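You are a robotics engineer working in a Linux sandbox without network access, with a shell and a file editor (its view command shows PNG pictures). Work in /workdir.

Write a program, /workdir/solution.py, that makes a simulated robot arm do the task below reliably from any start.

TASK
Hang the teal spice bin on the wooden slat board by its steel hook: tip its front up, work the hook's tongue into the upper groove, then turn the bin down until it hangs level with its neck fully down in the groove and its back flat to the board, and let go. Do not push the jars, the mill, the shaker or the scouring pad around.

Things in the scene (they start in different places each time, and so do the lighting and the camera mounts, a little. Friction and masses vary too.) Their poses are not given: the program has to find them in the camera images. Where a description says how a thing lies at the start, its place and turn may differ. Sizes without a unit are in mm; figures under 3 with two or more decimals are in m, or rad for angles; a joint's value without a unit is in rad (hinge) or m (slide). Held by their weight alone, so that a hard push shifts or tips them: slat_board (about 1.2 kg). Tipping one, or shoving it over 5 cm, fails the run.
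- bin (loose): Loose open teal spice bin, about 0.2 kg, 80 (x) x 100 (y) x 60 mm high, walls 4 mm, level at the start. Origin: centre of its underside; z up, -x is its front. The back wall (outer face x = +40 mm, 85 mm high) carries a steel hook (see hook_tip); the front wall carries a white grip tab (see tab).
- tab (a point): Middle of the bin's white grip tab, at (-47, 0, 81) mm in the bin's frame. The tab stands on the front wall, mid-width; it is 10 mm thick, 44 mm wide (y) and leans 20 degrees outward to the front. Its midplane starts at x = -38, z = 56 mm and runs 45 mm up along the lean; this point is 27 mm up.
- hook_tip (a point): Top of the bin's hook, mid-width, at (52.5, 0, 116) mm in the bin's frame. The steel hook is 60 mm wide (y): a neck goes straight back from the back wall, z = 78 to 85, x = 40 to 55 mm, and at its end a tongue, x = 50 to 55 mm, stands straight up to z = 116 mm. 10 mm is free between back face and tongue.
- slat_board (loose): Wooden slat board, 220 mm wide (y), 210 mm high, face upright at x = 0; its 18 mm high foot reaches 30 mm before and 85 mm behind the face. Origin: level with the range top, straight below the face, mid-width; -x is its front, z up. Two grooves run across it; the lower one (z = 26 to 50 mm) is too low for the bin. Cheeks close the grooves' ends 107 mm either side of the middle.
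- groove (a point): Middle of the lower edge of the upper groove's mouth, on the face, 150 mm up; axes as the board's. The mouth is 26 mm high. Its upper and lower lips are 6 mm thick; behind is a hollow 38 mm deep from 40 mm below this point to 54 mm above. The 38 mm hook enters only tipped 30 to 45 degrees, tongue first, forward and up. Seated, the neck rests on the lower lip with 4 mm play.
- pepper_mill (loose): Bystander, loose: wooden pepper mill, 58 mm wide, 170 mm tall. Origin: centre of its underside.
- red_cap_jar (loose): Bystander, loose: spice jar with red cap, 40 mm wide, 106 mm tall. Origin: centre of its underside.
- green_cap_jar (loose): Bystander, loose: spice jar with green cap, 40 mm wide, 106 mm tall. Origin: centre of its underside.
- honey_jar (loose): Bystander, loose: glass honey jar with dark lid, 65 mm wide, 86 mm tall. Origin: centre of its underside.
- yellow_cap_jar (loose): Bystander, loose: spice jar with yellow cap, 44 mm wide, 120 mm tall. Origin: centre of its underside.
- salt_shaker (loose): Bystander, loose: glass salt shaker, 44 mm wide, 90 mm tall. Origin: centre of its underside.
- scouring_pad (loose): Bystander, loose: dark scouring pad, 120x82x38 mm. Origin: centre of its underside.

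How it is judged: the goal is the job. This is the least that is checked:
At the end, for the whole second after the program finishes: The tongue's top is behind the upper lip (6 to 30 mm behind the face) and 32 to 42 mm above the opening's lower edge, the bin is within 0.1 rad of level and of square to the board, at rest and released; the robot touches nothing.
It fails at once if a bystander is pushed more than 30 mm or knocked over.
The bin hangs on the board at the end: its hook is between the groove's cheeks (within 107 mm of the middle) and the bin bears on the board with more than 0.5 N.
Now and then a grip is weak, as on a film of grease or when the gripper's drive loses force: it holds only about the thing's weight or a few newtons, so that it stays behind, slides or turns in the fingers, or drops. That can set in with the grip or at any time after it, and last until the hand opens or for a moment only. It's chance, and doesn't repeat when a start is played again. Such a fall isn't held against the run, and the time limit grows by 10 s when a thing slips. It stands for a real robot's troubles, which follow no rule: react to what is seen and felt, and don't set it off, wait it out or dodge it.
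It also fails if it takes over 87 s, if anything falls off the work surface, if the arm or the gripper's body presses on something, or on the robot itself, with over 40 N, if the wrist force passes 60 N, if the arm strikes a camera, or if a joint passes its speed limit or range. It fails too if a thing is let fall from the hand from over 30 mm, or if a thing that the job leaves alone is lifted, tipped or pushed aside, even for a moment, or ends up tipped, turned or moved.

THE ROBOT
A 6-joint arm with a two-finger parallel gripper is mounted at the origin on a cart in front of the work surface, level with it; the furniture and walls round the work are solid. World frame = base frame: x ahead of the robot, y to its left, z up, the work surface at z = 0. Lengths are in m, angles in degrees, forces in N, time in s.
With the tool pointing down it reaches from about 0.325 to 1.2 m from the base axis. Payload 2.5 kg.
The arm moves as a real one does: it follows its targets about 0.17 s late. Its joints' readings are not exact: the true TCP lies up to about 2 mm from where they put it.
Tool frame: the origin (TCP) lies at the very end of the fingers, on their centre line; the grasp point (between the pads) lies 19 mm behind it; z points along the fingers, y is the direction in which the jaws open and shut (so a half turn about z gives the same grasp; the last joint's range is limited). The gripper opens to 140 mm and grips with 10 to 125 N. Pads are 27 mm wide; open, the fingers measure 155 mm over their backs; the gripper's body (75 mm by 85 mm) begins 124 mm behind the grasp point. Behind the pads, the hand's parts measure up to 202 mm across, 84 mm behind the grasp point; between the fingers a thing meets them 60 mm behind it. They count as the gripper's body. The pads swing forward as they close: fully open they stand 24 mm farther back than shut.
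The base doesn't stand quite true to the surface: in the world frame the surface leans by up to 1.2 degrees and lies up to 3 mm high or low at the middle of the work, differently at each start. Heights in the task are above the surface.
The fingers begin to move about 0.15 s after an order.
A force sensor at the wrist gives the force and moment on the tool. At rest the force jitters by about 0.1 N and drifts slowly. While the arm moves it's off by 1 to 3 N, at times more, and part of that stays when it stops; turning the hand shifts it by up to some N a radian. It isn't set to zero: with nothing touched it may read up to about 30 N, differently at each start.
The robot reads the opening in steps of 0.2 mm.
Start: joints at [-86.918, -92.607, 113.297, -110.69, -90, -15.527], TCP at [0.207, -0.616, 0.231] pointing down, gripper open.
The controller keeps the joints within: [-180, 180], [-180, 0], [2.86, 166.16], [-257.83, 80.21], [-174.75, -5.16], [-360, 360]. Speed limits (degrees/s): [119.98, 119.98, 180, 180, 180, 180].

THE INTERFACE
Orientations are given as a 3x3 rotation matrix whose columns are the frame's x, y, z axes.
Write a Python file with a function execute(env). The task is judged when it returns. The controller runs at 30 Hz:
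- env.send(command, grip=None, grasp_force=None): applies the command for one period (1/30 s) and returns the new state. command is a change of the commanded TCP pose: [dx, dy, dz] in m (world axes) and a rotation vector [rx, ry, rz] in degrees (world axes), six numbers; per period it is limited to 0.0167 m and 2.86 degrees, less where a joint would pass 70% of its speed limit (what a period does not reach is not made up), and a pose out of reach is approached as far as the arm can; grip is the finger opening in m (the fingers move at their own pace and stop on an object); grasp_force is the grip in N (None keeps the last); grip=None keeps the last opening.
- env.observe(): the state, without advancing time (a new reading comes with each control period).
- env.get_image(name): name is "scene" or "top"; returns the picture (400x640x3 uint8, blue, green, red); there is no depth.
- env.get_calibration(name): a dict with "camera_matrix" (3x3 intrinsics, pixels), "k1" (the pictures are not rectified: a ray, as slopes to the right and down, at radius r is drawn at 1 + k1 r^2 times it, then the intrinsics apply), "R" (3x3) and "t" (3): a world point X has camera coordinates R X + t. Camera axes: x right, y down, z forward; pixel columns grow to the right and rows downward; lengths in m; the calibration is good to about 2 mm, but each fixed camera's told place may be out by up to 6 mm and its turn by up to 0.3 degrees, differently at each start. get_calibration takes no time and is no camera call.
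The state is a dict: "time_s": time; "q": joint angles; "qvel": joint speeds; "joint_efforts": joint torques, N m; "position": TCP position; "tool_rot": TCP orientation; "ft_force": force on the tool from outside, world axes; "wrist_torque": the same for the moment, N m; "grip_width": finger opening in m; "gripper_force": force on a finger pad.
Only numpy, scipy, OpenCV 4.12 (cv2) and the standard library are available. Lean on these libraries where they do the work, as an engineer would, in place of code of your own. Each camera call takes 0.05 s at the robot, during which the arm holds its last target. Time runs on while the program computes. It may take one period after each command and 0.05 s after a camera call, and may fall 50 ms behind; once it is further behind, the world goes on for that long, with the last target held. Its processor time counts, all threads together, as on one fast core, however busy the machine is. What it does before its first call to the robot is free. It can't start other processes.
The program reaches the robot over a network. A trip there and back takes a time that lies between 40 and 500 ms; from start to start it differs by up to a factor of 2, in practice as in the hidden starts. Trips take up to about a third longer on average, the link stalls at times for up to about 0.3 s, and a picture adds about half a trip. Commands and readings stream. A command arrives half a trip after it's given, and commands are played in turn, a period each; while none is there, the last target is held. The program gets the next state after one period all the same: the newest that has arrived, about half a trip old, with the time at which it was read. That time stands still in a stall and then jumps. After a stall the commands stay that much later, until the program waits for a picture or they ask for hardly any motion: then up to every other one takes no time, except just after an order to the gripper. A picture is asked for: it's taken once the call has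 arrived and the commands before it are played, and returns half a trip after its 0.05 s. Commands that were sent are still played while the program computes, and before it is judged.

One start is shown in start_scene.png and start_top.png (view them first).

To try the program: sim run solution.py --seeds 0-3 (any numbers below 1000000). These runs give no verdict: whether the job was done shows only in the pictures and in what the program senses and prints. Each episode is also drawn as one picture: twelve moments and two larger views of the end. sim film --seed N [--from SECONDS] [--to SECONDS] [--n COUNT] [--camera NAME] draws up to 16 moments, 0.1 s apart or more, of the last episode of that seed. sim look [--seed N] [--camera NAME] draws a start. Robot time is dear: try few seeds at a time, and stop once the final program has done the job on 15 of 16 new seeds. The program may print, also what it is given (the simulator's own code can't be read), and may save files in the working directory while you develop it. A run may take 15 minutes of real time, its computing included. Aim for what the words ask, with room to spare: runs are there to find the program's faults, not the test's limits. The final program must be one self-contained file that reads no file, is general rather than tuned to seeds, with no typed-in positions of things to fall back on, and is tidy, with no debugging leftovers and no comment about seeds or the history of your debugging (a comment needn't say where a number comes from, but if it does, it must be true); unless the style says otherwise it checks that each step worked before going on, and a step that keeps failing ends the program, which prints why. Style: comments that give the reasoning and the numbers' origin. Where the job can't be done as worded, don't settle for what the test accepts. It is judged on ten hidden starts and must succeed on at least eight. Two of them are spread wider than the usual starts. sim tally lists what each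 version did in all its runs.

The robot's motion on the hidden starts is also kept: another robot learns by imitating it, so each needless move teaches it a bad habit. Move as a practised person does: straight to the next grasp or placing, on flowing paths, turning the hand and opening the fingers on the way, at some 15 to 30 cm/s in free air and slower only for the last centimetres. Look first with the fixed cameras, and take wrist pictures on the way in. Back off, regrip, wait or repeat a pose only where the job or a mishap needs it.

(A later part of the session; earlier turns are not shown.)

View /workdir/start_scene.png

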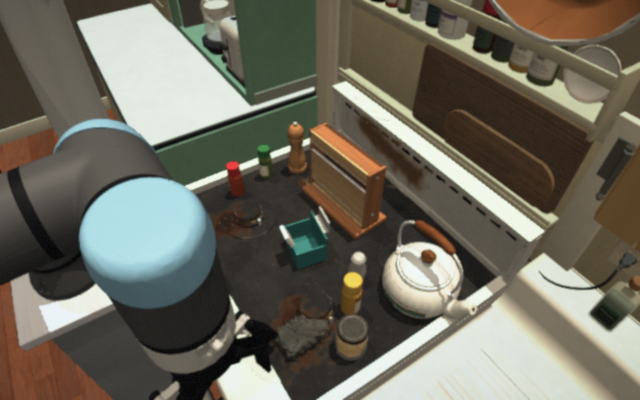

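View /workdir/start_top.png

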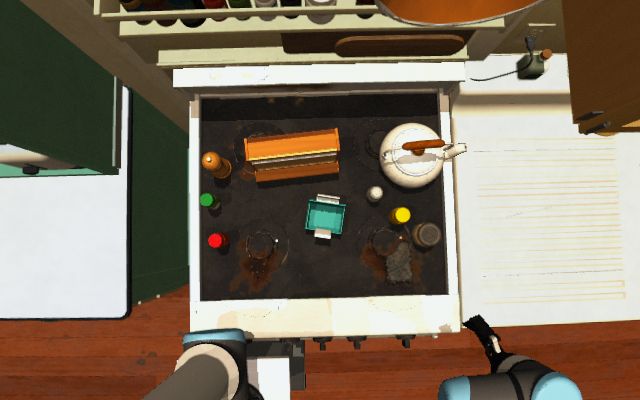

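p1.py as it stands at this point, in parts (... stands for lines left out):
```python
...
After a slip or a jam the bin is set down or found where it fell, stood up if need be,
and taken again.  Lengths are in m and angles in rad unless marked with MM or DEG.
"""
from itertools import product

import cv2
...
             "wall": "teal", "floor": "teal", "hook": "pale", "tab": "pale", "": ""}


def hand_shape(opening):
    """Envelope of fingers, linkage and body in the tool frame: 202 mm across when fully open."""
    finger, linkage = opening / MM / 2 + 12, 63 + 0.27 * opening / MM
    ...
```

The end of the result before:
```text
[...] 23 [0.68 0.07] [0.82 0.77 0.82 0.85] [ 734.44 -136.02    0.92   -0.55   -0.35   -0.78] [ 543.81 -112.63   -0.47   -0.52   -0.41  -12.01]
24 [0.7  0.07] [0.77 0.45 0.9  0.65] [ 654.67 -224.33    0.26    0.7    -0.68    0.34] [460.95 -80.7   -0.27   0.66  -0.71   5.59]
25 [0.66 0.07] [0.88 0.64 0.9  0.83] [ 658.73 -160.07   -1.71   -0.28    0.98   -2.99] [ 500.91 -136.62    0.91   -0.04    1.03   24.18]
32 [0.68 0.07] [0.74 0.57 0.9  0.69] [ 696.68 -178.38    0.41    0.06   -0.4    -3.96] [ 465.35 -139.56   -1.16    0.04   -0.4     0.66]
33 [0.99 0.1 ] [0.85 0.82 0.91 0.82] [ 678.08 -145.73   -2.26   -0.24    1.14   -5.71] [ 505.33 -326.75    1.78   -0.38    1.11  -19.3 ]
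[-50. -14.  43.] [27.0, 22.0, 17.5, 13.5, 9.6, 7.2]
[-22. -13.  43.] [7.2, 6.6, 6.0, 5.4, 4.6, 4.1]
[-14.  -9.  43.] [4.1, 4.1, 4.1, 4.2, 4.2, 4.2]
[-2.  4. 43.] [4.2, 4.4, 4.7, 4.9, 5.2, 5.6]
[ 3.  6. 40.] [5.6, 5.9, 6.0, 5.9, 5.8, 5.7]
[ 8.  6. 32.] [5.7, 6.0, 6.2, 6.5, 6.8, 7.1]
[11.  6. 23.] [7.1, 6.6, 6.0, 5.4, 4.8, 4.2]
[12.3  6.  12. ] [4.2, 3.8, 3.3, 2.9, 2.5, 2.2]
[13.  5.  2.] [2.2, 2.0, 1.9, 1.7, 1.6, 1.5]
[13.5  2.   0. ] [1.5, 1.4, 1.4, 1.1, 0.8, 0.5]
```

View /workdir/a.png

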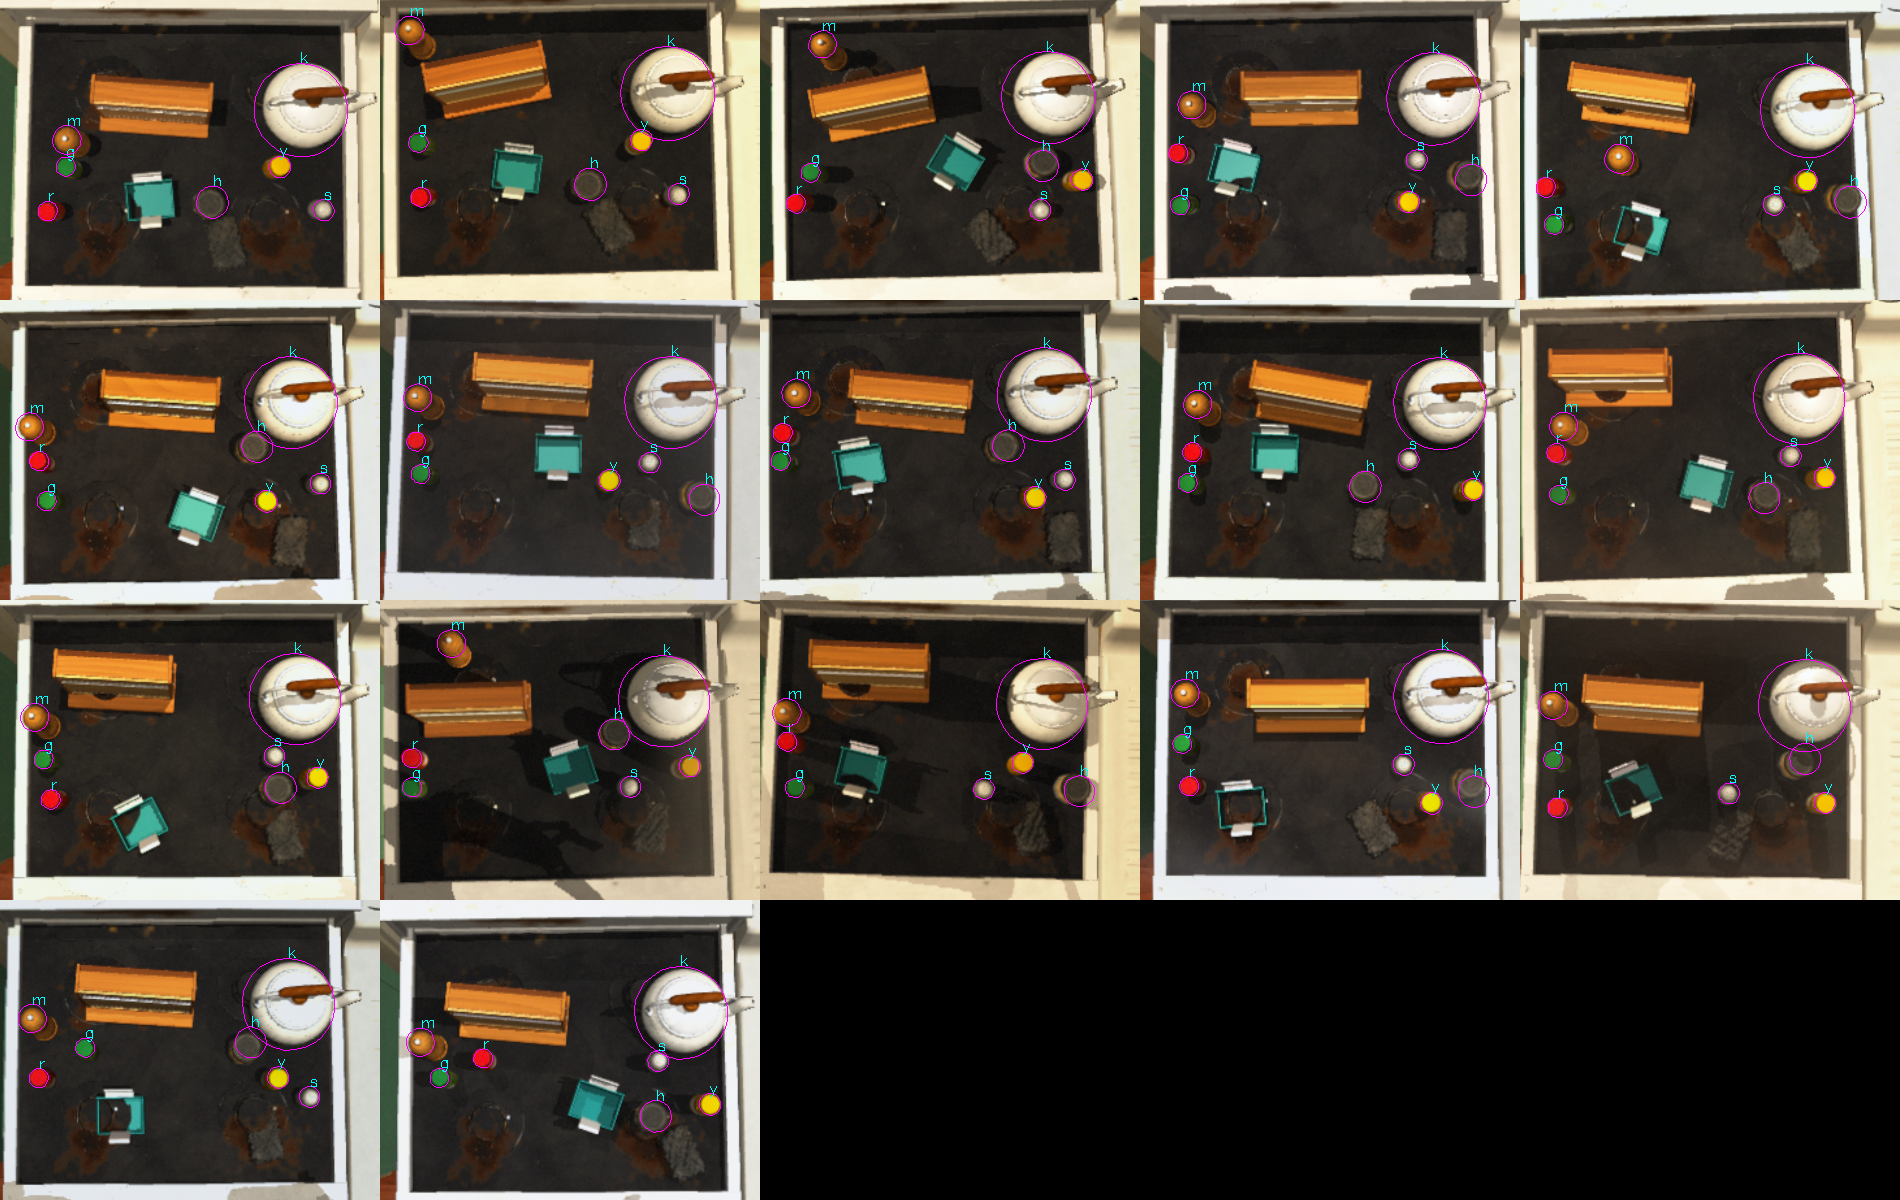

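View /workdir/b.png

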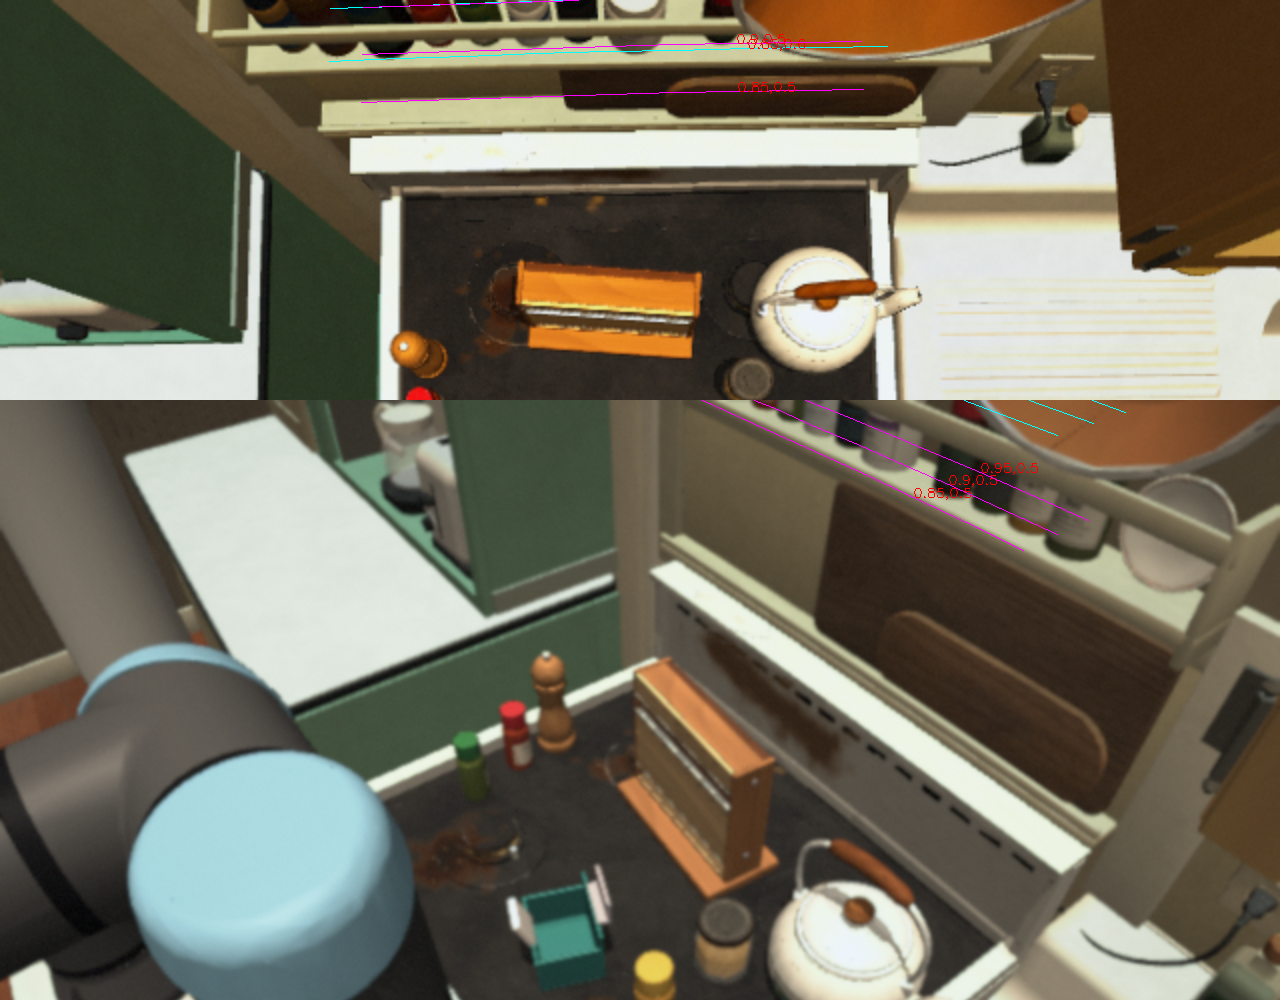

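```bash
cd /workdir; cat > p2.py <<'E'


# ------------------------------------------------------------------ a bin that has fallen

def resting(rotvec, xy, yaw):
    """The bin, turned by rotvec and then by yaw, lying on the surface with its middle over xy."""
    T = pose(rotvec=(0, 0, yaw)) @ pose(rotvec=rotvec) @ pose(-BIN.middle)
    return pose((*xy, -apply(T, BIN.points)[:, 2].min())) @ T


def find_fallen(cams):
    """(score, pose) of the bin in any attitude: pitched by any angle, or on either side."""
    top = cams[0]
    window = np.r_[np.rint(top.K[:2, 2]).astype(int) - (150, 110), 300, 240]
    blob = cv2.minMaxLoc(smooth(crop(top.masks["teal"], window), 14))[3] + window[:2]
    xy = top.at_height(blob, 0.05)[:2]
    attitudes = [(0, a * DEG, 0) for a in range(-160, 181, 20)] + [(a * DEG, 0, 0) for a in (-90, 90)]
    guesses = [resting(a, xy, yaw * DEG) for a in attitudes for yaw in range(0, 360, 15)]
    fits = [refit(cams, BIN, T, [0.02] * 3 + [0.3] * 3) for _, T in search(cams, BIN, guesses, 10)[:4]]
    best = max(fits, key=lambda T: agreement(cams, T))
    best = refit(cams, BIN, best, [0.02] * 3 + [0.3] * 3)
    return agreement(cams, best), best


def agreement(cams, T):
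    """How well the bin at T accounts for the colours in the pictures, 0..1."""
    return np.mean([match(cam, BIN, T, 0)[0] for cam in cams])


# ------------------------------------------------------------------ the bin in the hand

class Hold:
    """Where the cameras see the gripped bin for a given TCP reading.

    Nine numbers: the offset of the cameras' world from the arm's (3), and the bin's twist
    about the grasp point (6).  The pads fix the tab's plane; within it the tab sits wherever
    that offset made the fingers land.
    """

    def __init__(self, tcp, bin_pose):
        spread = np.r_[[4 * MM] * 3, 6 * MM, 0.8 * MM, 6 * MM, 0.6 * DEG, 0.8 * DEG, 0.5 * DEG]
        # Shutting the jaws shoves the tab along the surface, but hardly sideways or up.
        shove = np.r_[5 * MM, 1 * MM, 1.2 * MM, [3 * DEG] * 3]
        tab, zero = pose(ON_TAB[:3, 3]), np.zeros(9)
        D = twist_jacobian(lambda x: self.bin_at(tcp, x) @ tab, zero) / shove
        self.covariance = inv(np.diag(spread ** -2) + D @ D.T)
        self.x = self.covariance @ D @ (twist(inv(self.bin_at(tcp, zero) @ tab) @ bin_pose @ tab) / shove)

    @staticmethod
    def in_tool(x):
        return PADS @ pose(x[3:6], x[6:]) @ inv(ON_TAB)

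    def bin_at(self, tcp, x=None):
        x = self.x if x is None else x
        return pose(x[:3]) @ tcp @ self.in_tool(x)

    def tcp_for(self, bin_poses):
        return pose(-self.x[:3]) @ bin_poses @ inv(self.in_tool(self.x))

    def fit(self, cam, tcp, prior, spread):
        return refine([cam], BIN, lambda x: self.bin_at(tcp, x), prior,
                      self.covariance + np.diag(np.square(spread)), pose(self.x[:3]) @ tcp)

    def update(self, cam, tcp):
        """Take in a picture; returns how far the bin has (slid, turned) between the pads."""
        drift = np.r_[[0.7 * MM] * 3, [0.2 * MM] * 3, [0.2 * DEG] * 3]  # arm and camera errors vary with place
        firm = self.fit(cam, tcp, self.x, drift)
        slips = [self.x + np.r_[0, 0, 0, 0, 0, slide * MM, 0, turn * DEG, 0]
                 for slide in range(0, 31, 6) for turn in range(-42, 43, 7)]
        start = max(slips, key=lambda x: match(cam, BIN, self.bin_at(tcp, x), 1)[0])
        loose = self.fit(cam, tcp, start, drift + np.r_[0, 0, 0, 1.5 * MM, 0, 15 * MM, 0, 15 * DEG, 0])
        slid, turn = abs(loose[0] - self.x)[[5, 7]]
        slipped = slid > 4 * MM or turn > 3 * DEG  # less is within the scatter of a one-picture fit
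        self.x, self.covariance = loose if slipped else firm
        return (slid, turn) if slipped else (0, 0)


# ------------------------------------------------------------------ paths

FREE_SPEED, CARRY_SPEED, NEAR_SPEED, THREAD_SPEED = 0.28, 0.18, 0.09, 0.03


def flowing(start, legs, blend=0.5, turn_rate=55 * DEG):
    """A pose for each period along legs of (pose, speed), corners and ends rounded over blend s."""
    knots = np.array([start] + [T for T, _ in legs])
    last = Rotation.from_matrix(knots[-1, :3, :3])
    values = np.c_[knots[:, :3, 3], (last.inv() * Rotation.from_matrix(knots[:, :3, :3])).as_rotvec()]
    steps = np.diff(values, axis=0)
    durations = np.maximum(norm(steps[:, :3], axis=1) / [v for _, v in legs],
                           norm(steps[:, 3:], axis=1) / turn_rate)
    times = np.r_[0, np.cumsum(durations + 1e-6)] / PERIOD
    half = round(blend / PERIOD / 2)
    ticks, window = np.arange(-half, times[-1] + half + 1), np.hanning(2 * half + 3)
    values = convolve1d([np.interp(ticks, times, v) for v in values.T], window / window.sum(), mode="nearest").T
    path = np.tile(np.eye(4), (len(values), 1, 1))
    path[:, :3, 3] = values[:, :3]
    path[:, :3, :3] = (last * Rotation.from_rotvec(values[:, 3:])).as_matrix()
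    return path[1:]


def backed(tcp, distance):
    """The hand drawn back along its fingers."""
    return tcp @ pose((0, 0, -distance))


def raised(T, height):
    return pose((0, 0, height)) @ T


def lean(tcp):
    return np.arccos(np.clip(-tcp[2, 2], -1, 1))


def angle_between(A, B):
    return np.arccos(np.clip(((A[:3, :3] * B[:3, :3]).sum() - 1) / 2, -1, 1))


def reachable(tcp):
    """Whether the arm gets there clear of its wrist singularity and its elbow limit.

    The link lengths are a UR10e's, which reproduce this arm's TCP from its joint angles.
    """
    wrist = apply(tcp, (0, 0, -0.360))
    radius = norm(wrist[:2])
    if radius < 0.24:
        return False
    heading = np.arctan2(wrist[1], wrist[0]) - np.arcsin(0.174 / radius)
    across = np.array([-np.sin(heading), np.cos(heading), 0])
    axis5 = np.cross(across, tcp[:3, 2])
    if norm(axis5) < 0.5:
        return False
    forearm_end = wrist + 0.120 * axis5 / norm(axis5) - 0.174 * across
    return 0.17 < norm(forearm_end - (0, 0, 0.181)) < 1.1


class Obstacles:
    """The board and the bystanders."""

    MARGIN = 25 * MM  # a bystander's place is good to about 10 mm, the bin's in the hand to 5

    def __init__(self, board, bystanders):
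        self.board, self.bystanders = board, bystanders

    def distance(self, shape, poses, with_board=True):
        """For each pose, the distance from the shape to the nearest obstacle."""
        poses = np.reshape(poses, (-1, 4, 4))
        points = shape.points @ poses[:, :3, :3].transpose(0, 2, 1) + poses[:, None, :3, 3]
        gaps = [np.maximum(np.hypot(points[..., 0] - x, points[..., 1] - y) - radius, points[..., 2] - height)
                for x, y, radius, height in self.bystanders]
        if with_board:
            local = apply(inv(self.board), points)
            for lo, hi in ((BOARD.lo[0], BOARD.hi[0]), (BOARD.lo[1:].min(0), BOARD.hi[1:].max(0))):
                gaps.append(np.maximum(lo - local, local - hi).max(-1))
        return np.min(gaps, axis=(0, 2))

    def crowding(self, shape, poses, with_board=True):
        """A cost in seconds of detour: nothing outside the margin, steeply rising inside it."""
        inside = np.maximum(0, 1 - self.distance(shape, poses, with_board) / self.MARGIN)
        return 3 * (inside ** 2).sum()

    def route(self, start, goal, rise, settle, speed, load):
        """The quickest clear path of a frame that leaves through the pose rise and arrives
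        through settle; load lists (shape, its pose in that frame)."""
        side = np.cross(settle[:3, 3] - rise[:3, 3], (0, 0, 1))
        side /= norm(side) + 1e-9
        halfway = twist(inv(rise) @ settle) / 2
        halfway = rise @ pose(halfway[:3], halfway[3:])
        paths = []
        for up, over, bulge in product((0, 0.05, 0.11), (0, 0.05, 0.1), (0, 0.06, -0.06)):
            via = pose(bulge * side + (0, 0, (up + over) / 2)) @ halfway
            legs = [(T, speed) for T in (rise, raised(rise, up), via, raised(settle, over), settle)]
            remaining = goal[:3, 3] - settle[:3, 3]
            slow = min(1, 0.03 / (norm(remaining) + 1e-9))  # only the last 3 cm are slow
            legs += [(pose(-slow * remaining) @ goal, CARRY_SPEED), (goal, NEAR_SPEED)]
            paths.append(flowing(start, legs))
        best_cost, best = np.inf, None
        for path in sorted(paths, key=len):
            if len(path) * PERIOD >= best_cost:
                break
            cost = len(path) * PERIOD + sum(self.crowding(shape, path[::3] @ T) for shape, T in load)
            if cost < best_cost:
                best_cost, best = cost, path
        return best


# The heel's way into the groove: (x, z in mm from the mouth's lower edge, tip in degrees).
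# It is the line of greatest clearance between the task's hook and groove profiles: 4 mm in the
# mouth, 5 to 7 mm early in the turn, and the groove's own 2 mm either way once level.
THREADING = [(-50, -14, 43), (-22, -13, 43), (-14, -9, 43), (-2, 4, 43), (3, 6, 40),
             (8, 6, 32), (11, 6, 23), (12.3, 6, 12), (13, 5.5, 2), (13.5, 1.5, 0)]
GROOVE_HEIGHT = 150 * MM


def heel_poses(board, along):
    return np.array([board @ pose((x * MM, along, GROOVE_HEIGHT + z * MM), (0, tip * DEG, 0))
                     for x, z, tip in THREADING])


# ------------------------------------------------------------------ the arm

def tcp_of(state):
    T = pose(state["position"])
    T[:3, :3] = state["tool_rot"]
    return T


class Arm:
    """Streams poses to the robot and keeps the readings."""

    def __init__(self, env):
        self.env = env
        self.states = [env.observe()]
        self.target = self.tcp

    @property
    def state(self):
        return self.states[-1]

    @property
    def tcp(self):
        return tcp_of(self.state)

    def force(self, count=5):
        return np.median([s["ft_force"] for s in self.states[-count:]], axis=0)

    def step(self, T, **gripper):
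        turn = Rotation.from_matrix(T[:3, :3] @ self.target[:3, :3].T).as_rotvec(degrees=True)
        self.states.append(self.env.send(np.r_[T[:3, 3] - self.target[:3, 3], turn], **gripper))
        self.target = T

    def follow(self, path, watch=None, **gripper):
        """Run along a path; watch is called every period and may raise a Mishap."""
        for T in path:
            self.step(T, **gripper)
            gripper = {}
            if watch:
                watch()

    def wait(self, seconds, **gripper):
        self.follow([self.target] * round(seconds / PERIOD), **gripper)

    def look(self, *cams):
        """Take pictures.  A picture waits for all commands, so the reading after it is current."""
        for cam in cams:
            cam.take(self.env.get_image(cam.name))
        self.states.append(self.env.observe())
        # Commands are increments, so any that the controller cut short would stay as an offset.
        if norm(self.tcp[:3, 3] - self.target[:3, 3]) > 2 * MM or angle_between(self.tcp, self.target) > DEG:
            self.target = self.tcp


# ------------------------------------------------------------------ the job

TAB_OPENING, BODY_OPENING = 0.05, 0.135  # some 20 mm to spare each side of the tab and the body
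GRIP_FORCE, GENTLE_FORCE = 80, 12
TRIES = 6
LAST_START = 68  # s; a try takes up to about 19 of the 87


class Job:
    def __init__(self, env):
        self.arm = Arm(env)
        self.home = self.arm.target
        self.cams = self.top, self.scene = [Camera(n, env.get_calibration(n)) for n in ("top", "scene")]
        self.arm.look(*self.cams)
        board, self.bin = survey(self.cams)
        self.world = Obstacles(board, find_bystanders(self.cams, board, self.bin))
        self.first_place = self.bin

    def run(self):
        for _ in range(TRIES):
            try:
                if self.can_take(self.bin @ TAB_GRASP, TAB_OPENING, 50 * DEG) or self.bin is self.first_place:
                    self.hang()
                else:
                    self.stand_up()
            except Mishap as mishap:
                self.say(mishap)
                self.stand_back()
            self.look_again()
            if self.hangs():
                return self.say("the bin hangs on the board")
            if self.arm.state["time_s"] > LAST_START:
                raise Mishap("the bin does not hang, and there is no time for another try")
        raise Mishap(f"the bin does not hang after {TRIES} tries")

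    def say(self, text):
        print(f"{self.arm.state['time_s']:.1f} s: {text}")

    # ---- taking, carrying and letting go

    def can_take(self, tcp, opening, max_lean):
        if lean(tcp) > max_lean or not reachable(tcp) or not reachable(backed(tcp, 0.06)):
            return False
        # Behind the board are the range's back and the wall shelves: the wrist stays out of there.
        if apply(inv(self.world.board) @ tcp, (0, 0, -0.42))[0] > 0.08:
            return False
        hand = hand_shape(opening)
        return (apply(inv(self.world.board) @ tcp, hand.points)[:, 2].min() > 8 * MM
                and self.world.distance(hand, [tcp, backed(tcp, 0.06)]).min() > 8 * MM)

    def move_empty(self, goal, opening, settle=0.0):
        start = self.arm.target
        path = self.world.route(start, goal, start, backed(goal, settle), FREE_SPEED,
                                [(hand_shape(opening), np.eye(4))])
        self.arm.follow(path, grip=opening)

    def take(self, grasp, opening, width):
        """Grip the bin where it is width wide; the top picture fills the wait for the fingers."""
        self.move_empty(self.bin @ grasp, opening, settle=0.09)
        self.arm.wait(0.45, grip=0, grasp_force=GRIP_FORCE)
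        self.arm.look(self.top)
        self.width = width
        self.check_grip()

    def check_grip(self):
        if abs(self.arm.state["grip_width"] - self.width) > 6 * MM:  # the pads give by 2 to 3 mm
            raise Mishap("the bin is not in the fingers")

    def carry(self, goal, settle, bin_at, tcp_for):
        """Lift the bin and bring it to goal, coming down the last settle metres."""
        def watch():
            self.check_grip()
            self.bin = bin_at(self.arm.tcp)

        start = bin_at(self.arm.target) @ HEEL
        load = [(BIN, inv(HEEL)), (hand_shape(self.width), inv(start) @ self.arm.target)]
        on_surface = apply(start @ inv(HEEL), BIN.points)[:, 2].min() < 0.03
        path = self.world.route(start, goal @ HEEL, raised(start, 0.045 * on_surface),
                                raised(goal @ HEEL, settle), CARRY_SPEED, load)
        self.arm.follow(tcp_for(path @ inv(HEEL)), watch)

    def let_go(self, at):
        """Open while easing to the pose at, then draw the fingers straight out."""
        opening = TAB_OPENING if self.width < TAB_OPENING else BODY_OPENING
        self.arm.follow(flowing(self.arm.target, [(at, NEAR_SPEED)], blend=0.2), grip=opening)
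        self.arm.follow(flowing(at, [(backed(at, 0.08), CARRY_SPEED)]))

    # ---- hanging

    def hang(self):
        self.take(TAB_GRASP, TAB_OPENING, 10 * MM)
        hold = Hold(self.arm.tcp, self.bin)
        if sees(self.top, BIN, hold.bin_at(self.arm.tcp)):
            hold.x, hold.covariance = hold.fit(self.top, self.arm.tcp, hold.x, np.zeros(9))
        heels = self.choose_place()
        self.carry(heels[0] @ inv(HEEL), 0, hold.bin_at, hold.tcp_for)
        self.arm.wait(0.25)  # the arm runs 0.17 s behind its targets
        self.arm.look(self.scene)
        self.check_grip()
        slid, turn = hold.update(self.scene, self.arm.tcp)
        if slid or turn:
            self.say(f"the bin slid {slid / MM:.0f} mm and turned {turn / DEG:.0f} degrees in the fingers")
        # A small slip is allowed for; after a large one too little of the tab is left in the pads.
        usable = slid < 15 * MM and turn < 10 * DEG and sees(self.scene, BIN, hold.bin_at(self.arm.tcp), 1)
        if usable and self.thread(hold, heels):
            self.bin = hold.bin_at(self.arm.tcp)
            self.let_go(self.arm.tcp)
        else:
            self.say("setting the bin down to take it afresh")
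            self.set_down(self.free_places(self.bin, [0])[0], hold.bin_at, hold.tcp_for)

    def choose_place(self):
        """The way in as near the groove's middle as the bystanders allow.

        Up to 65 mm off the middle the hook still clears the cheeks by 12 mm.
        """
        def cost(along):
            bins = heel_poses(self.world.board, along) @ inv(HEEL)
            hands = np.r_[bins @ TAB_GRASP, [backed(bins[-1] @ TAB_GRASP, 0.04)]]
            return (5 * abs(along) + self.world.crowding(BIN, bins, with_board=False)
                    + self.world.crowding(hand_shape(TAB_OPENING), hands, with_board=False))

        return heel_poses(self.world.board, min(np.linspace(-0.065, 0.065, 11), key=cost))

    def thread(self, hold, heels):
        """Work the hook in and seat it; if it jams or finds no lip, back out and return False."""
        arm, free, first = self.arm, self.arm.force(1), len(self.arm.states)
        legs = [(heels[1], NEAR_SPEED)] + [(T, THREAD_SPEED) for T in heels[2:-1]] + [(heels[-1], 0.015)]
        path = flowing(hold.bin_at(arm.target) @ HEEL, legs, blend=0.35, turn_rate=28 * DEG)
        path = hold.tcp_for(path @ inv(HEEL))
        for done, T in enumerate(path):
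            arm.step(T)
            self.check_grip()
            if norm(arm.force() - free) > 8:  # well above the sensor's 3 N error in motion
                self.say("the hook is jamming")
                break
        else:
            if self.seat(hold, arm.states[first:]):
                return True
            self.say("the neck does not come to rest on the lip")
        arm.follow(flowing(arm.target, [(T, NEAR_SPEED) for T in path[done::-1]], 0.2, 28 * DEG), self.check_grip)
        return False

    def seat(self, hold, states):
        """Lower the level bin until the lip takes its weight; False if it has not 5 mm too low."""
        def neck_height(tcp):
            return (inv(self.world.board) @ hold.bin_at(tcp) @ HEEL)[2, 3] - GROOVE_HEIGHT

        arm = self.arm
        clear = [s for s in states if neck_height(tcp_of(s)) > 4 * MM] or states
        hanging_free = np.median([s["ft_force"][2] for s in clear[-20:]])
        for _ in range(round(5 / PERIOD)):
            if neck_height(arm.tcp) < 4 * MM and arm.force(3)[2] - hanging_free > 2:  # the bin weighs 2 N
                return True
            if neck_height(arm.tcp) < -5 * MM:
                break
            # Readings come late, so the target never leads them by more than the grip can give.
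            lead = neck_height(arm.tcp) - neck_height(arm.target)
            arm.step(raised(arm.target, -np.clip(1.8 * MM - lead, 0, 6 * MM * PERIOD)))
            self.check_grip()
        return False

    def hangs(self):
        """Whether the bin as last seen is level with its tongue up behind the upper lip."""
        on_board = inv(self.world.board) @ self.bin
        x, y, z = apply(on_board, np.array([52.5, 0, 116]) * MM) - (0, 0, GROOVE_HEIGHT)
        return (5 * MM < x < 20 * MM and abs(y) < 80 * MM and 33 * MM < z < 43 * MM
                and angle_between(on_board, np.eye(4)) < 0.1)

    # ---- after a mishap

    def stand_back(self):
        """Clear the cameras' view of where the bin was last, with the hand ready to take it again."""
        ready = self.world.board @ TAB_GRASP
        ready[:3, 3] = apply(self.bin, BIN.middle) - 0.12 * self.world.board[:3, 0]
        ready[:3, 3] = *ready[:2, 3] * max(1, 0.42 / norm(ready[:2, 3])), 0.23
        start = self.arm.target
        self.arm.wait(0.2, grip=max(TAB_OPENING, self.arm.state["grip_width"] + 0.03))
        self.arm.follow(self.world.route(start, ready, backed(start, 0.05), ready, CARRY_SPEED,
                                         [(hand_shape(TAB_OPENING), np.eye(4))]))

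    def look_again(self):
        """Find board and bin anew, from the start pose if the arm hides the bin from here."""
        for last_chance in (False, True):
            self.arm.look(*self.cams)
            self.track_board()
            self.bin = refit(self.cams, BIN, self.bin, [5 * MM] * 3 + [3 * DEG] * 3)
            score = agreement(self.cams, self.bin)
            if not (score > 0.5 and self.hangs()):
                score, self.bin = max((score, self.bin), find_fallen(self.cams), key=lambda f: f[0])
            if score > 0.5 and all(sees(cam, BIN, self.bin) for cam in self.cams):
                return
            if last_chance:
                raise Mishap("the bin is not to be seen")
            self.move_empty(self.home, TAB_OPENING)

    def track_board(self):
        """Follow the board along the surface, in case the bin has shoved it."""
        board = self.world.board
        _, rough = search(self.cams, BOARD, [turned(board, a * DEG) for a in range(-12, 13, 3)], 20)[0]

        def slid(x):
            return board @ pose((*x[:2], 0), (0, 0, x[2]))

        start = twist(inv(board) @ rough)[[0, 1, 5]]
        self.world.board = slid(refine(self.cams, BOARD, slid, start, np.diag([0.02, 0.02, 0.2]) ** 2)[0])

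    def free_places(self, near, yaws, pitch=0):
        """Poses on the surface where the bin has room, the nearest first."""
        board = self.world.board
        spots = list(product((-0.11, -0.14, -0.17), (-0.06, -0.03, 0, 0.03, 0.06)))
        spots.append(apply(inv(board) @ self.first_place, BIN.middle)[:2])
        places = np.array([board @ resting((0, pitch, 0), xy, yaw * DEG) for xy in spots for yaw in yaws])
        room = self.world.distance(BIN, places)
        places = places[room >= min(self.world.MARGIN, room.max())]
        return sorted(places, key=lambda T: norm(apply(T, BIN.middle) - apply(near, BIN.middle)))

    def set_down(self, place, bin_at, tcp_for):
        """The last millimetres go with a gentle grip, which slides if the surface comes early."""
        self.carry(raised(place, 10 * MM), 0.04, bin_at, tcp_for)
        down = tcp_for(raised(place, 1 * MM))
        self.arm.follow(flowing(self.arm.target, [(down, THREAD_SPEED)]), grasp_force=GENTLE_FORCE)
        self.bin = place
        self.let_go(down)

    def stand_up(self):
        """Turn a toppled bin upright, by whichever grasp leans the hand least at both ends.

        One that lies upside down takes two goes, by way of its back or its front.
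        """
        self.say("the bin has toppled: standing it up")
        grasps = [(ON_TAB @ pose(rotvec=(0, a * DEG, 0)) @ inv(PADS), TAB_OPENING, 10 * MM)
                  for a in range(-75, 76, 15)]
        for a, depth in product(range(0, 360, 10), (0, -15)):
            grasp = pose((0, 0, 32 * MM), (0, a * DEG, 0)) @ pose((0, 0, depth * MM)) @ inv(PADS)
            x, _, z = apply(inv(grasp @ PADS), BIN.points).T
            if z[abs(x) < 28 * MM].min() > -54 * MM:  # the palm is 60 mm behind the grasp point
                grasps.append((grasp, BODY_OPENING, 100 * MM))
        half_turn = pose(rotvec=(0, 0, np.pi))
        grasps = [(min(g, g @ half_turn, key=lambda g: angle_between(self.bin @ g, self.arm.target)), *sizes)
                  for g, *sizes in grasps if self.can_take(self.bin @ g, sizes[0], 62 * DEG)]
        upright = [T for T in self.free_places(self.bin, range(-90, 91, 30))
                   if self.can_take(T @ TAB_GRASP, TAB_OPENING, 50 * DEG)]
        lying = [T for pitch in (79, -79) for T in self.free_places(self.bin, range(0, 360, 45), pitch * DEG)]

        def effort(option):
            (grasp, _, _), place = option
            before, after = self.bin @ grasp, place @ grasp
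            return (max(lean(before), lean(after)) + 0.4 * angle_between(before, after)
                    + 0.1 * angle_between(place, self.world.board) + norm(after[:3, 3] - before[:3, 3]))

        for places in (upright, lying):
            for (grasp, opening, width), place in sorted(product(grasps, places), key=effort):
                if self.can_take(place @ grasp, opening, 62 * DEG):
                    self.take(grasp, opening, width)
                    return self.set_down(place, lambda tcp: tcp @ inv(grasp), lambda T: T @ grasp)
        raise Mishap("there is no grasp by which to stand the bin up")


def execute(env):
    try:
        Job(env).run()
    except Mishap as mishap:
        print(f"giving up: {mishap}")
E
sed -i 's/^from itertools import product/from functools import lru_cache\nfrom itertools import product/; s/^def hand_shape/@lru_cache\ndef hand_shape/' p1.py
cat > logw.py <<'E'

import pickle
np.set_printoptions(precision=2,suppress=True,linewidth=200)
U=np.array([1000]*3+[57.3]*3)
class Rec:
    def __init__(s,env): s.env=env; s.log=[]; s.shots=[]; s.get_calibration=env.get_calibration; s.observe=env.observe; s.hook=None
    def send(s,c,**k):
        if s.hook: k=s.hook(k)
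        st=s.env.send(c,**k); s.log.append((np.array(c),k,st)); return st
    def get_image(s,n):
        im=s.env.get_image(n); s.shots.append((n,im,s.env.observe(),len(s.log))); return im
_execute=execute; _u=Hold.update; _s=Job.seat; _h=Job.hangs; INFO={}
def upd(s,cam,tcp):
    x=s.x; r=_u(s,cam,tcp); K=np.r_[[1000]*6,[57.3]*3]
    print(' hold',x*K,'->',s.x*K,'heel moved',((s.bin_at(tcp)-s.bin_at(tcp,x))@HEEL)[:3,3]*1000,'match %.2f'%agreement([cam],s.bin_at(tcp))); return r
def seat(s,hold,states):
    r=_s(s,hold,states); INFO.update(x=hold.x,board=s.world.board)
    F=np.array([a['ft_force'] for a in states]); F=F-F[0]
    print(' seat',r,twist(inv(s.world.board)@hold.bin_at(s.arm.tcp)@HEEL)*U,'F',s.arm.force(3)-states[0]['ft_force'],'t %.1f'%s.arm.state['time_s']); return r
def hangs(s):
    T=inv(s.world.board)@s.bin@pose((.0525,0,.116)); t=str(twist(T)*U)
    if INFO.get('last')!=t: print(' tip',t,'agree %.2f'%agreement(s.cams,s.bin),'board moved',twist(inv(INFO.get('board',s.world.board))@s.world.board)[[0,1,5]]*U[[0,1,5]])
    INFO['last']=t; return _h(s)
Hold.update=upd; Job.seat=seat; Job.hangs=hangs
def execute(env):
    r=Rec(env); INFO.clear(); globals()['REC']=r
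    try: _execute(r)
    finally:
        cal={n:env.get_calibration(n) for n in ('top','scene')}; key=int(abs(cal['top']['t'][0])*1e8)%100000; print(' key',key)
        pickle.dump(dict(log=r.log,shots=r.shots,cal=cal,info=INFO),open(f'data/r{key}.pkl','wb'))
E
cat > mk.sh <<'E'
cat p1.py p2.py > solution.py; cat solution.py logw.py > devrun.py
E
sh mk.sh; sim run devrun.py --seeds 0-2
```

```text
seed 0: ran (16.72 s, 1.61 s of it while the program computed)
  peaks (forces smoothed over 0.04 s; joint_speed as a share of its limit): {'wrist_N': 7.84, 'joint_speed': 0.31}
  printed:
     hold [ 0.1  -0.   -0.04  0.03 -0.    0.16 -0.25  0.34  0.13] -> [ 1.29 -0.31 -1.49 -0.44  0.18 -2.37 -0.08  0.25  0.07] heel moved [2.27 0.21 1.17] match 0.77
     seat True [ 13.28   0.05 151.58   0.02   0.27  -0.01] F [-0.7   0.41  2.88] t 12.4
     tip [  8.32   0.54 188.28  -0.85  -1.56   0.21] agree 0.67 board moved [ 0.24 -0.01 -0.05]
    14.8 s: the bin hangs on the board
     key 69182
seed 1: ran (17.5 s, 1.55 s of it while the program computed)
  peaks (forces smoothed over 0.04 s; joint_speed as a share of its limit): {'wrist_N': 7.39, 'joint_speed': 0.36}
  printed:
     hold [-1.91  0.23 -0.56  0.11  0.08 -0.26 -0.26  0.06  0.14] -> [-0.74  1.12 -2.17  1.15  0.17 -2.76  0.09 -0.06  0.17] heel moved [2.67 0.11 1.16] match 0.75
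     seat True [ 13.34   0.04 149.29   0.01   0.02  -0.  ] F [-3.49 -0.15  4.04] t 12.9
     tip [ 12.58   0.86 185.07   0.14   2.1    0.41] agree 0.68 board moved [ 1.21 -0.25  0.01]
    15.3 s: the bin hangs on the board
     key 86074
seed 2: ran (18.32 s, 1.58 s of it while the program computed)
  peaks (forces smoothed over 0.04 s; joint_speed as a share of its limit): {'wrist_N': 9.81, 'joint_speed': 0.35}
  printed:
     hold [-2.14  1.42 -0.78 -0.01  0.11 -0.36  0.2   0.71  0.02] -> [-0.01  2.91 -2.85  3.13  0.13 -6.27  0.31  0.03 -0.07] heel moved [ 4.87 -0.81  3.49] match 0.75
    9.0 s: the bin slid 6 mm and turned 1 degrees in the fingers
     seat True [ 13.24   0.02 150.91   0.01   0.03  -0.01] F [-4.22 -0.21  2.97] t 13.6
     tip [  8.5   -1.8  188.17   0.5   -1.07  -0.27] agree 0.66 board moved [ 4.32  0.16 -0.42]
    16.3 s: the bin hangs on the board
     key 38143
seed 0 drawn, picture: /workdir/pics/film_23_0.png
seed 1 drawn, picture: /workdir/pics/film_23_1.png
seed 2 drawn, picture: /workdir/pics/film_23_2.png
3 run
```

View /workdir/pics/film_23_2.png

```bash
cd /workdir; cat > tr.py <<'E'
import sys,pickle
from solution import *
np.set_printoptions(precision=1,suppress=True,linewidth=200,floatmode='fixed')
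U=np.array([1000]*3+[57.3]*3)
d=pickle.load(open(f'data/r{sys.argv[1]}.pkl','rb')); t0,t1,k=float(sys.argv[2]),float(sys.argv[3]),int(sys.argv[4])
h=Hold.__new__(Hold); h.x=d['info'].get('x',np.zeros(9)); B=d['info'].get('board',np.eye(4))@pose((0,0,.15))
L=[l for l in d['log'] if t0<l[2]['time_s']<t1]; f0=L[0][2]['ft_force']
for c,_,s in L[::k]: print('%.2f'%s['time_s'],twist(inv(B)@h.bin_at(tcp_of(s))@HEEL)*U,'F',s['ft_force']-f0,'%.1f %.1f'%(s['grip_width']*1000,s['gripper_force']))
E
python3 tr.py 38143 8.9 16 3
cat > t5.py <<'E'
from solution import *
import pickle
np.set_printoptions(precision=2,suppress=True,linewidth=200)
U=np.array([1000]*3+[57.3]*3);K=np.r_[[1000]*6,[57.3]*3]
for i in range(3):
    d=pickle.load(open(f'data/m{i}.pkl','rb')); cams=[Camera(n,c) for n,c in zip(('top','scene'),d['cal'])]
    def use(k):
        for c,im in zip(cams,d['shots'][k][0]): c.take(im)
        return tcp_of(d['shots'][k][1])
    use(0); B,b=survey(cams); G=use(1); h=Hold(G,b)
    print(i,'first vs nominal',twist(inv(G@inv(TAB_GRASP)@HEEL)@b@HEEL)*U)
    h.x,h.covariance=h.fit(cams[0],G,h.x,np.zeros(9)); x1=h.x
    h.update(cams[1],use(2)); print(x1*K,h.x*K,np.sqrt(np.diag(h.covariance))*K)
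    for k in (1,3):
        G=use(k); T0=G@inv(TAB_GRASP)
        f=lambda x:T0@HEEL@pose(x[:3],x[3:])@inv(HEEL)
        x=refine(cams,BIN,f,np.zeros(6),np.diag([.01]*3+[.01]*3)**2,G)[0]
        print('  level',k,x*U,'vs est after grasp',twist(inv(h.bin_at(G,x1)@HEEL)@f(x)@HEEL)[:3]*1000,'after tip',twist(inv(h.bin_at(G)@HEEL)@f(x)@HEEL)[:3]*1000)
E
python3 t5.py
```

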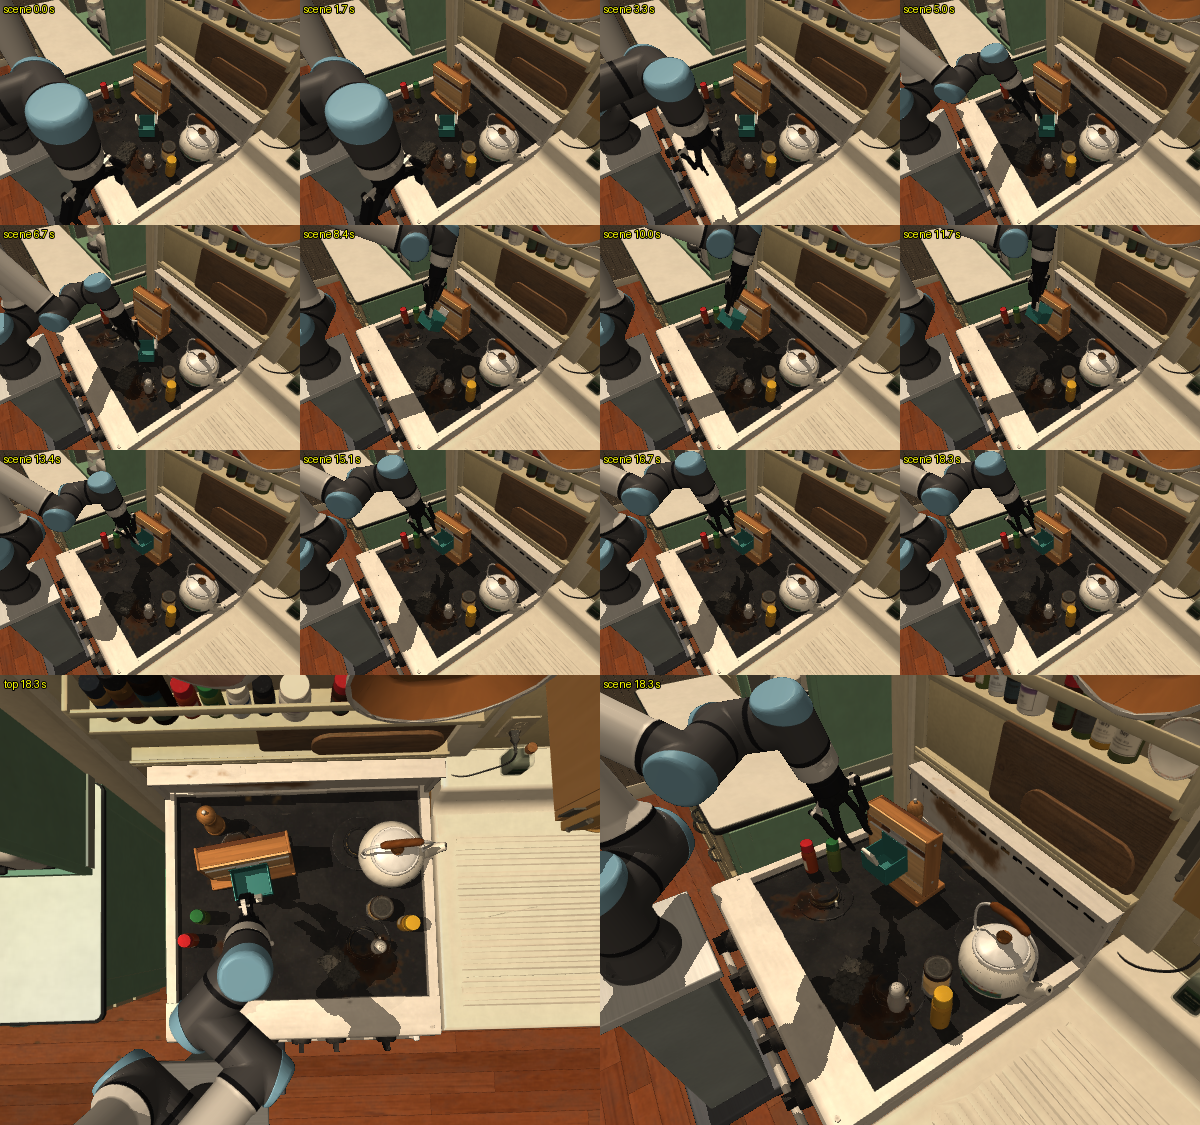

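```text
9.29 [-45.3  -1.5 -10.7   0.7  42.9   0.1] F [0.0 0.0 0.0] 7.8 79.3
9.39 [-45.3  -1.5 -10.7   0.7  42.9   0.1] F [0.1 0.0 0.1] 7.8 79.3
9.48 [-45.3  -1.5 -10.7   0.7  42.9   0.1] F [-0.1  0.1  0.1] 7.8 79.3
9.61 [-45.4  -1.5 -10.7   0.7  42.9   0.1] F [-0.0  0.1  0.1] 7.8 79.3
9.62 [-45.3  -1.5 -10.7   0.7  42.9   0.1] F [-0.0  0.1  0.0] 7.8 79.3
9.80 [-45.3  -1.5 -10.7   0.7  42.9   0.1] F [ 0.0 -0.0  0.1] 7.8 79.3
9.93 [-44.8  -1.5 -10.7   0.7  42.9   0.1] F [-0.2 -0.2  0.0] 7.8 79.3
10.02 [-44.2  -1.4 -10.8   0.7  42.9   0.1] F [-0.5  0.1  0.2] 7.8 79.3
10.12 [-42.0  -1.3 -11.0   0.6  42.9   0.1] F [-0.7 -0.5 -0.1] 7.8 79.3
10.22 [-36.5  -1.0 -11.5   0.4  42.9   0.0] F [-0.4 -0.3  0.3] 7.8 79.3
10.32 [-29.7  -0.5 -12.1   0.2  43.0   0.0] F [ 0.3 -0.1 -0.5] 7.8 79.3
10.42 [-23.9  -0.2 -12.0   0.1  43.0   0.0] F [-0.2  0.1  0.2] 7.8 79.3
10.52 [-19.7   0.0 -11.3   0.0  43.0   0.0] F [ 0.3  0.5 -0.1] 7.8 79.3
10.62 [-16.5   0.1 -10.0   0.0  43.0   0.0] F [ 0.2  0.3 -0.2] 7.8 79.3
10.66 [-15.5   0.0  -9.3   0.0  43.0   0.0] F [ 0.4  0.3 -0.4] 7.8 79.3
10.81 [-11.9   0.1  -6.5   0.0  43.0   0.0] F [-0.1  0.2  0.1] 7.8 79.3
10.88 [-10.4   0.1  -5.0   0.0  43.0   0.0] F [-0.5 -0.2  0.3] 7.8 79.3
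10.98 [-8.3  0.0 -2.8  0.0 43.0  0.0] F [0.0 0.3 0.1] 7.8 79.3
11.12 [-5.5  0.0  0.2  0.0 43.0  0.0] F [-0.6  0.4  0.3] 7.8 79.3
11.22 [-3.3 -0.1  2.2  0.0 42.7 -0.0] F [0.1 0.2 0.6] 7.8 79.3
11.32 [-0.9 -0.0  3.8  0.0 41.9  0.0] F [-0.0  0.2  0.4] 7.8 79.3
11.41 [ 1.3  0.0  4.8  0.0 40.5 -0.0] F [ 0.6 -0.0  0.8] 7.8 79.3
11.46 [ 2.5 -0.0  5.1  0.0 39.5 -0.0] F [0.5 0.4 0.5] 7.8 79.3
11.61 [ 5.4  0.1  5.5  0.0 35.9 -0.0] F [-0.1  0.4 -0.1] 7.8 79.2
11.69 [ 6.7  0.0  5.6  0.0 33.6 -0.0] F [-0.2  0.3 -0.1] 7.8 79.2
11.82 [ 8.4 -0.0  5.6  0.1 30.2 -0.0] F [ 0.2 -0.2  0.9] 7.8 79.2
11.88 [ 9.1  0.0  5.6  0.1 28.3 -0.0] F [ 0.0 -0.5  0.6] 7.8 79.2
11.95 [ 9.8 -0.0  5.6  0.1 26.4 -0.0] F [0.2 0.1 1.6] 7.8 79.3
12.12 [10.9 -0.0  5.6  0.1 21.8 -0.0] F [ 0.2  0.1 -0.4] 7.8 79.3
12.22 [11.4 -0.0  5.6  0.1 19.0 -0.0] F [ 0.8 -0.2  0.5] 7.8 79.4
12.32 [11.8 -0.0  5.6  0.1 16.2 -0.0] F [0.1 0.2 0.6] 7.8 79.4
12.34 [11.9 -0.0  5.6  0.1 15.5 -0.0] F [-0.0  0.1  0.7] 7.8 79.4
12.44 [12.2 -0.0  5.5  0.1 12.7 -0.0] F [0.3 0.0 0.8] 7.8 79.4
12.62 [12.5 -0.1  5.1  0.1  7.8 -0.0] F [-3.0 -1.3  1.8] 7.8 79.6
12.72 [12.6 -0.0  4.8  0.1  5.2 -0.0] F [-3.0 -0.7  1.8] 7.8 79.6
12.81 [12.7  0.0  4.2  0.1  3.3 -0.0] F [-3.9  0.0  1.8] 7.8 79.6
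12.91 [12.8  0.0  3.3  0.0  1.8 -0.0] F [-4.1 -0.2  0.9] 7.8 79.6
13.01 [13.0  0.0  2.3  0.0  0.9 -0.0] F [-3.5 -0.3  1.0] 7.8 79.6
13.03 [13.0  0.1  2.1  0.0  0.7 -0.0] F [-3.3 -0.3  0.7] 7.8 79.6
13.18 [13.0  0.1  1.2  0.0  0.2 -0.0] F [-3.6 -0.6  1.0] 7.8 79.6
13.30 [13.1  0.1  1.2  0.0  0.1 -0.0] F [-4.0 -0.1  2.1] 7.8 79.7
13.41 [13.2  0.1  1.1  0.0  0.1 -0.0] F [-3.8 -0.2  2.0] 7.8 79.7
13.51 [13.2  0.1  1.1  0.0  0.0 -0.0] F [-4.0 -0.2  2.6] 7.8 79.8
13.59 [13.2 -0.0  0.9  0.0  0.0 -0.0] F [-4.6 -0.5  3.6] 7.8 79.9
13.69 [13.3 -0.1  0.5 -0.0  0.0 -0.0] F [-4.7 -0.3  5.6] 7.8 80.1
13.78 [13.4 -0.2  0.2 -0.0  0.0 -0.0] F [-5.0 -0.1  7.4] 7.8 80.3
13.92 [13.6 -0.3 -0.0 -0.0 -0.0 -0.0] F [-5.6  0.1  9.5] 7.8 80.5
14.02 [13.6 -0.3 -0.2 -0.0 -0.0 -0.0] F [-5.9  0.0 10.0] 7.8 80.6
14.09 [13.6 -0.3 -0.1 -0.0 -0.0 -0.0] F [-5.8  0.1 10.2] 7.8 80.6
14.21 [13.5 -0.2 -0.1 -0.0 -0.0 -0.0] F [-0.2  0.1  1.7] 15.6 0.0
14.32 [13.3 -0.0  0.3  0.0  0.0 -0.0] F [-0.1  0.3  2.0] 42.6 0.0
14.38 [13.3 -0.0  0.6  0.0  0.0 -0.0] F [-0.0 -0.0  1.9] 49.9 0.0
14.43 [13.2 -0.0  0.9  0.0  0.0 -0.0] F [-0.2 -0.0  1.8] 49.9 0.0
14.60 [11.8  0.1  4.4  0.0  0.0 -0.0] F [-0.3  0.4  1.7] 49.9 0.0
14.72 [ 8.7  0.1 13.0  0.0  0.1 -0.0] F [0.3 0.5 1.3] 49.9 0.0
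14.76 [ 7.1  0.0 17.6  0.0  0.1 -0.0] F [-0.2  0.3  1.7] 49.9 0.0
0 first vs nominal [-0.97 -2.2   1.17 -0.12  0.15 -0.07]
[ 0.04 -0.72  0.44  1.61 -0.01 -0.98 -0.36  0.24  0.14] [ 1.33 -1.05 -1.31  1.1   0.16 -3.79 -0.22  0.32 -0.05] [0.82 3.32 1.59 3.28 0.75 1.32 0.25 0.38 0.21]
  level 1 [-0.4  -2.7   1.29 -0.05  0.27 -0.1 ] vs est after grasp [-0.03  0.02  0.55] after tip [-0.17 -0.28 -0.53]
  level 3 [ 0.19 -2.52  0.19 -0.24  0.48 -0.29] vs est after grasp [ 0.46  0.2  -0.56] after tip [ 0.25 -0.31 -1.64]
1 first vs nominal [-0.36 -0.76  1.08  0.12 -0.15 -0.24]
[-2.2   0.13 -0.22  0.42  0.09 -1.16 -0.28  0.04  0.28] [-1.05  0.95 -2.6   2.57  0.08 -5.24  0.   -0.68  0.22] [1.17 3.29 2.42 3.2  0.81 1.88 0.28 0.53 0.26]
  level 1 [-2.18 -1.01  1.6   0.17  0.48  0.05] vs est after grasp [0.5  0.09 1.28] after tip [ 0.83  0.66 -0.69]
  level 3 [-1.89 -0.12  1.85 -0.08  1.21  0.06] vs est after grasp [0.74 0.28 1.53] after tip [ 0.81  1.24 -0.44]
2 first vs nominal [-0.85 -2.87  1.74 -0.17  0.2   0.06]
[-2.81  0.7  -0.01  2.1   0.1  -2.2   0.3   0.94  0.1 ] [-0.33  2.45 -2.34  5.67  0.13 -8.94  0.48  0.82  0.14] [1.25 2.64 2.68 2.49 0.81 2.67 0.25 0.6  0.24]
  level 1 [-3.53 -3.31  2.55 -0.38  0.05  0.09] vs est after grasp [ 0.05  0.52 -0.06] after tip [ 1.21  1.39 -4.27]
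  level 3 [ 0.07 -3.83  4.17 -0.08  0.26 -0.23] vs est after grasp [ 3.58 -2.1   1.5 ] after tip [ 3.18  0.24 -2.68]
```

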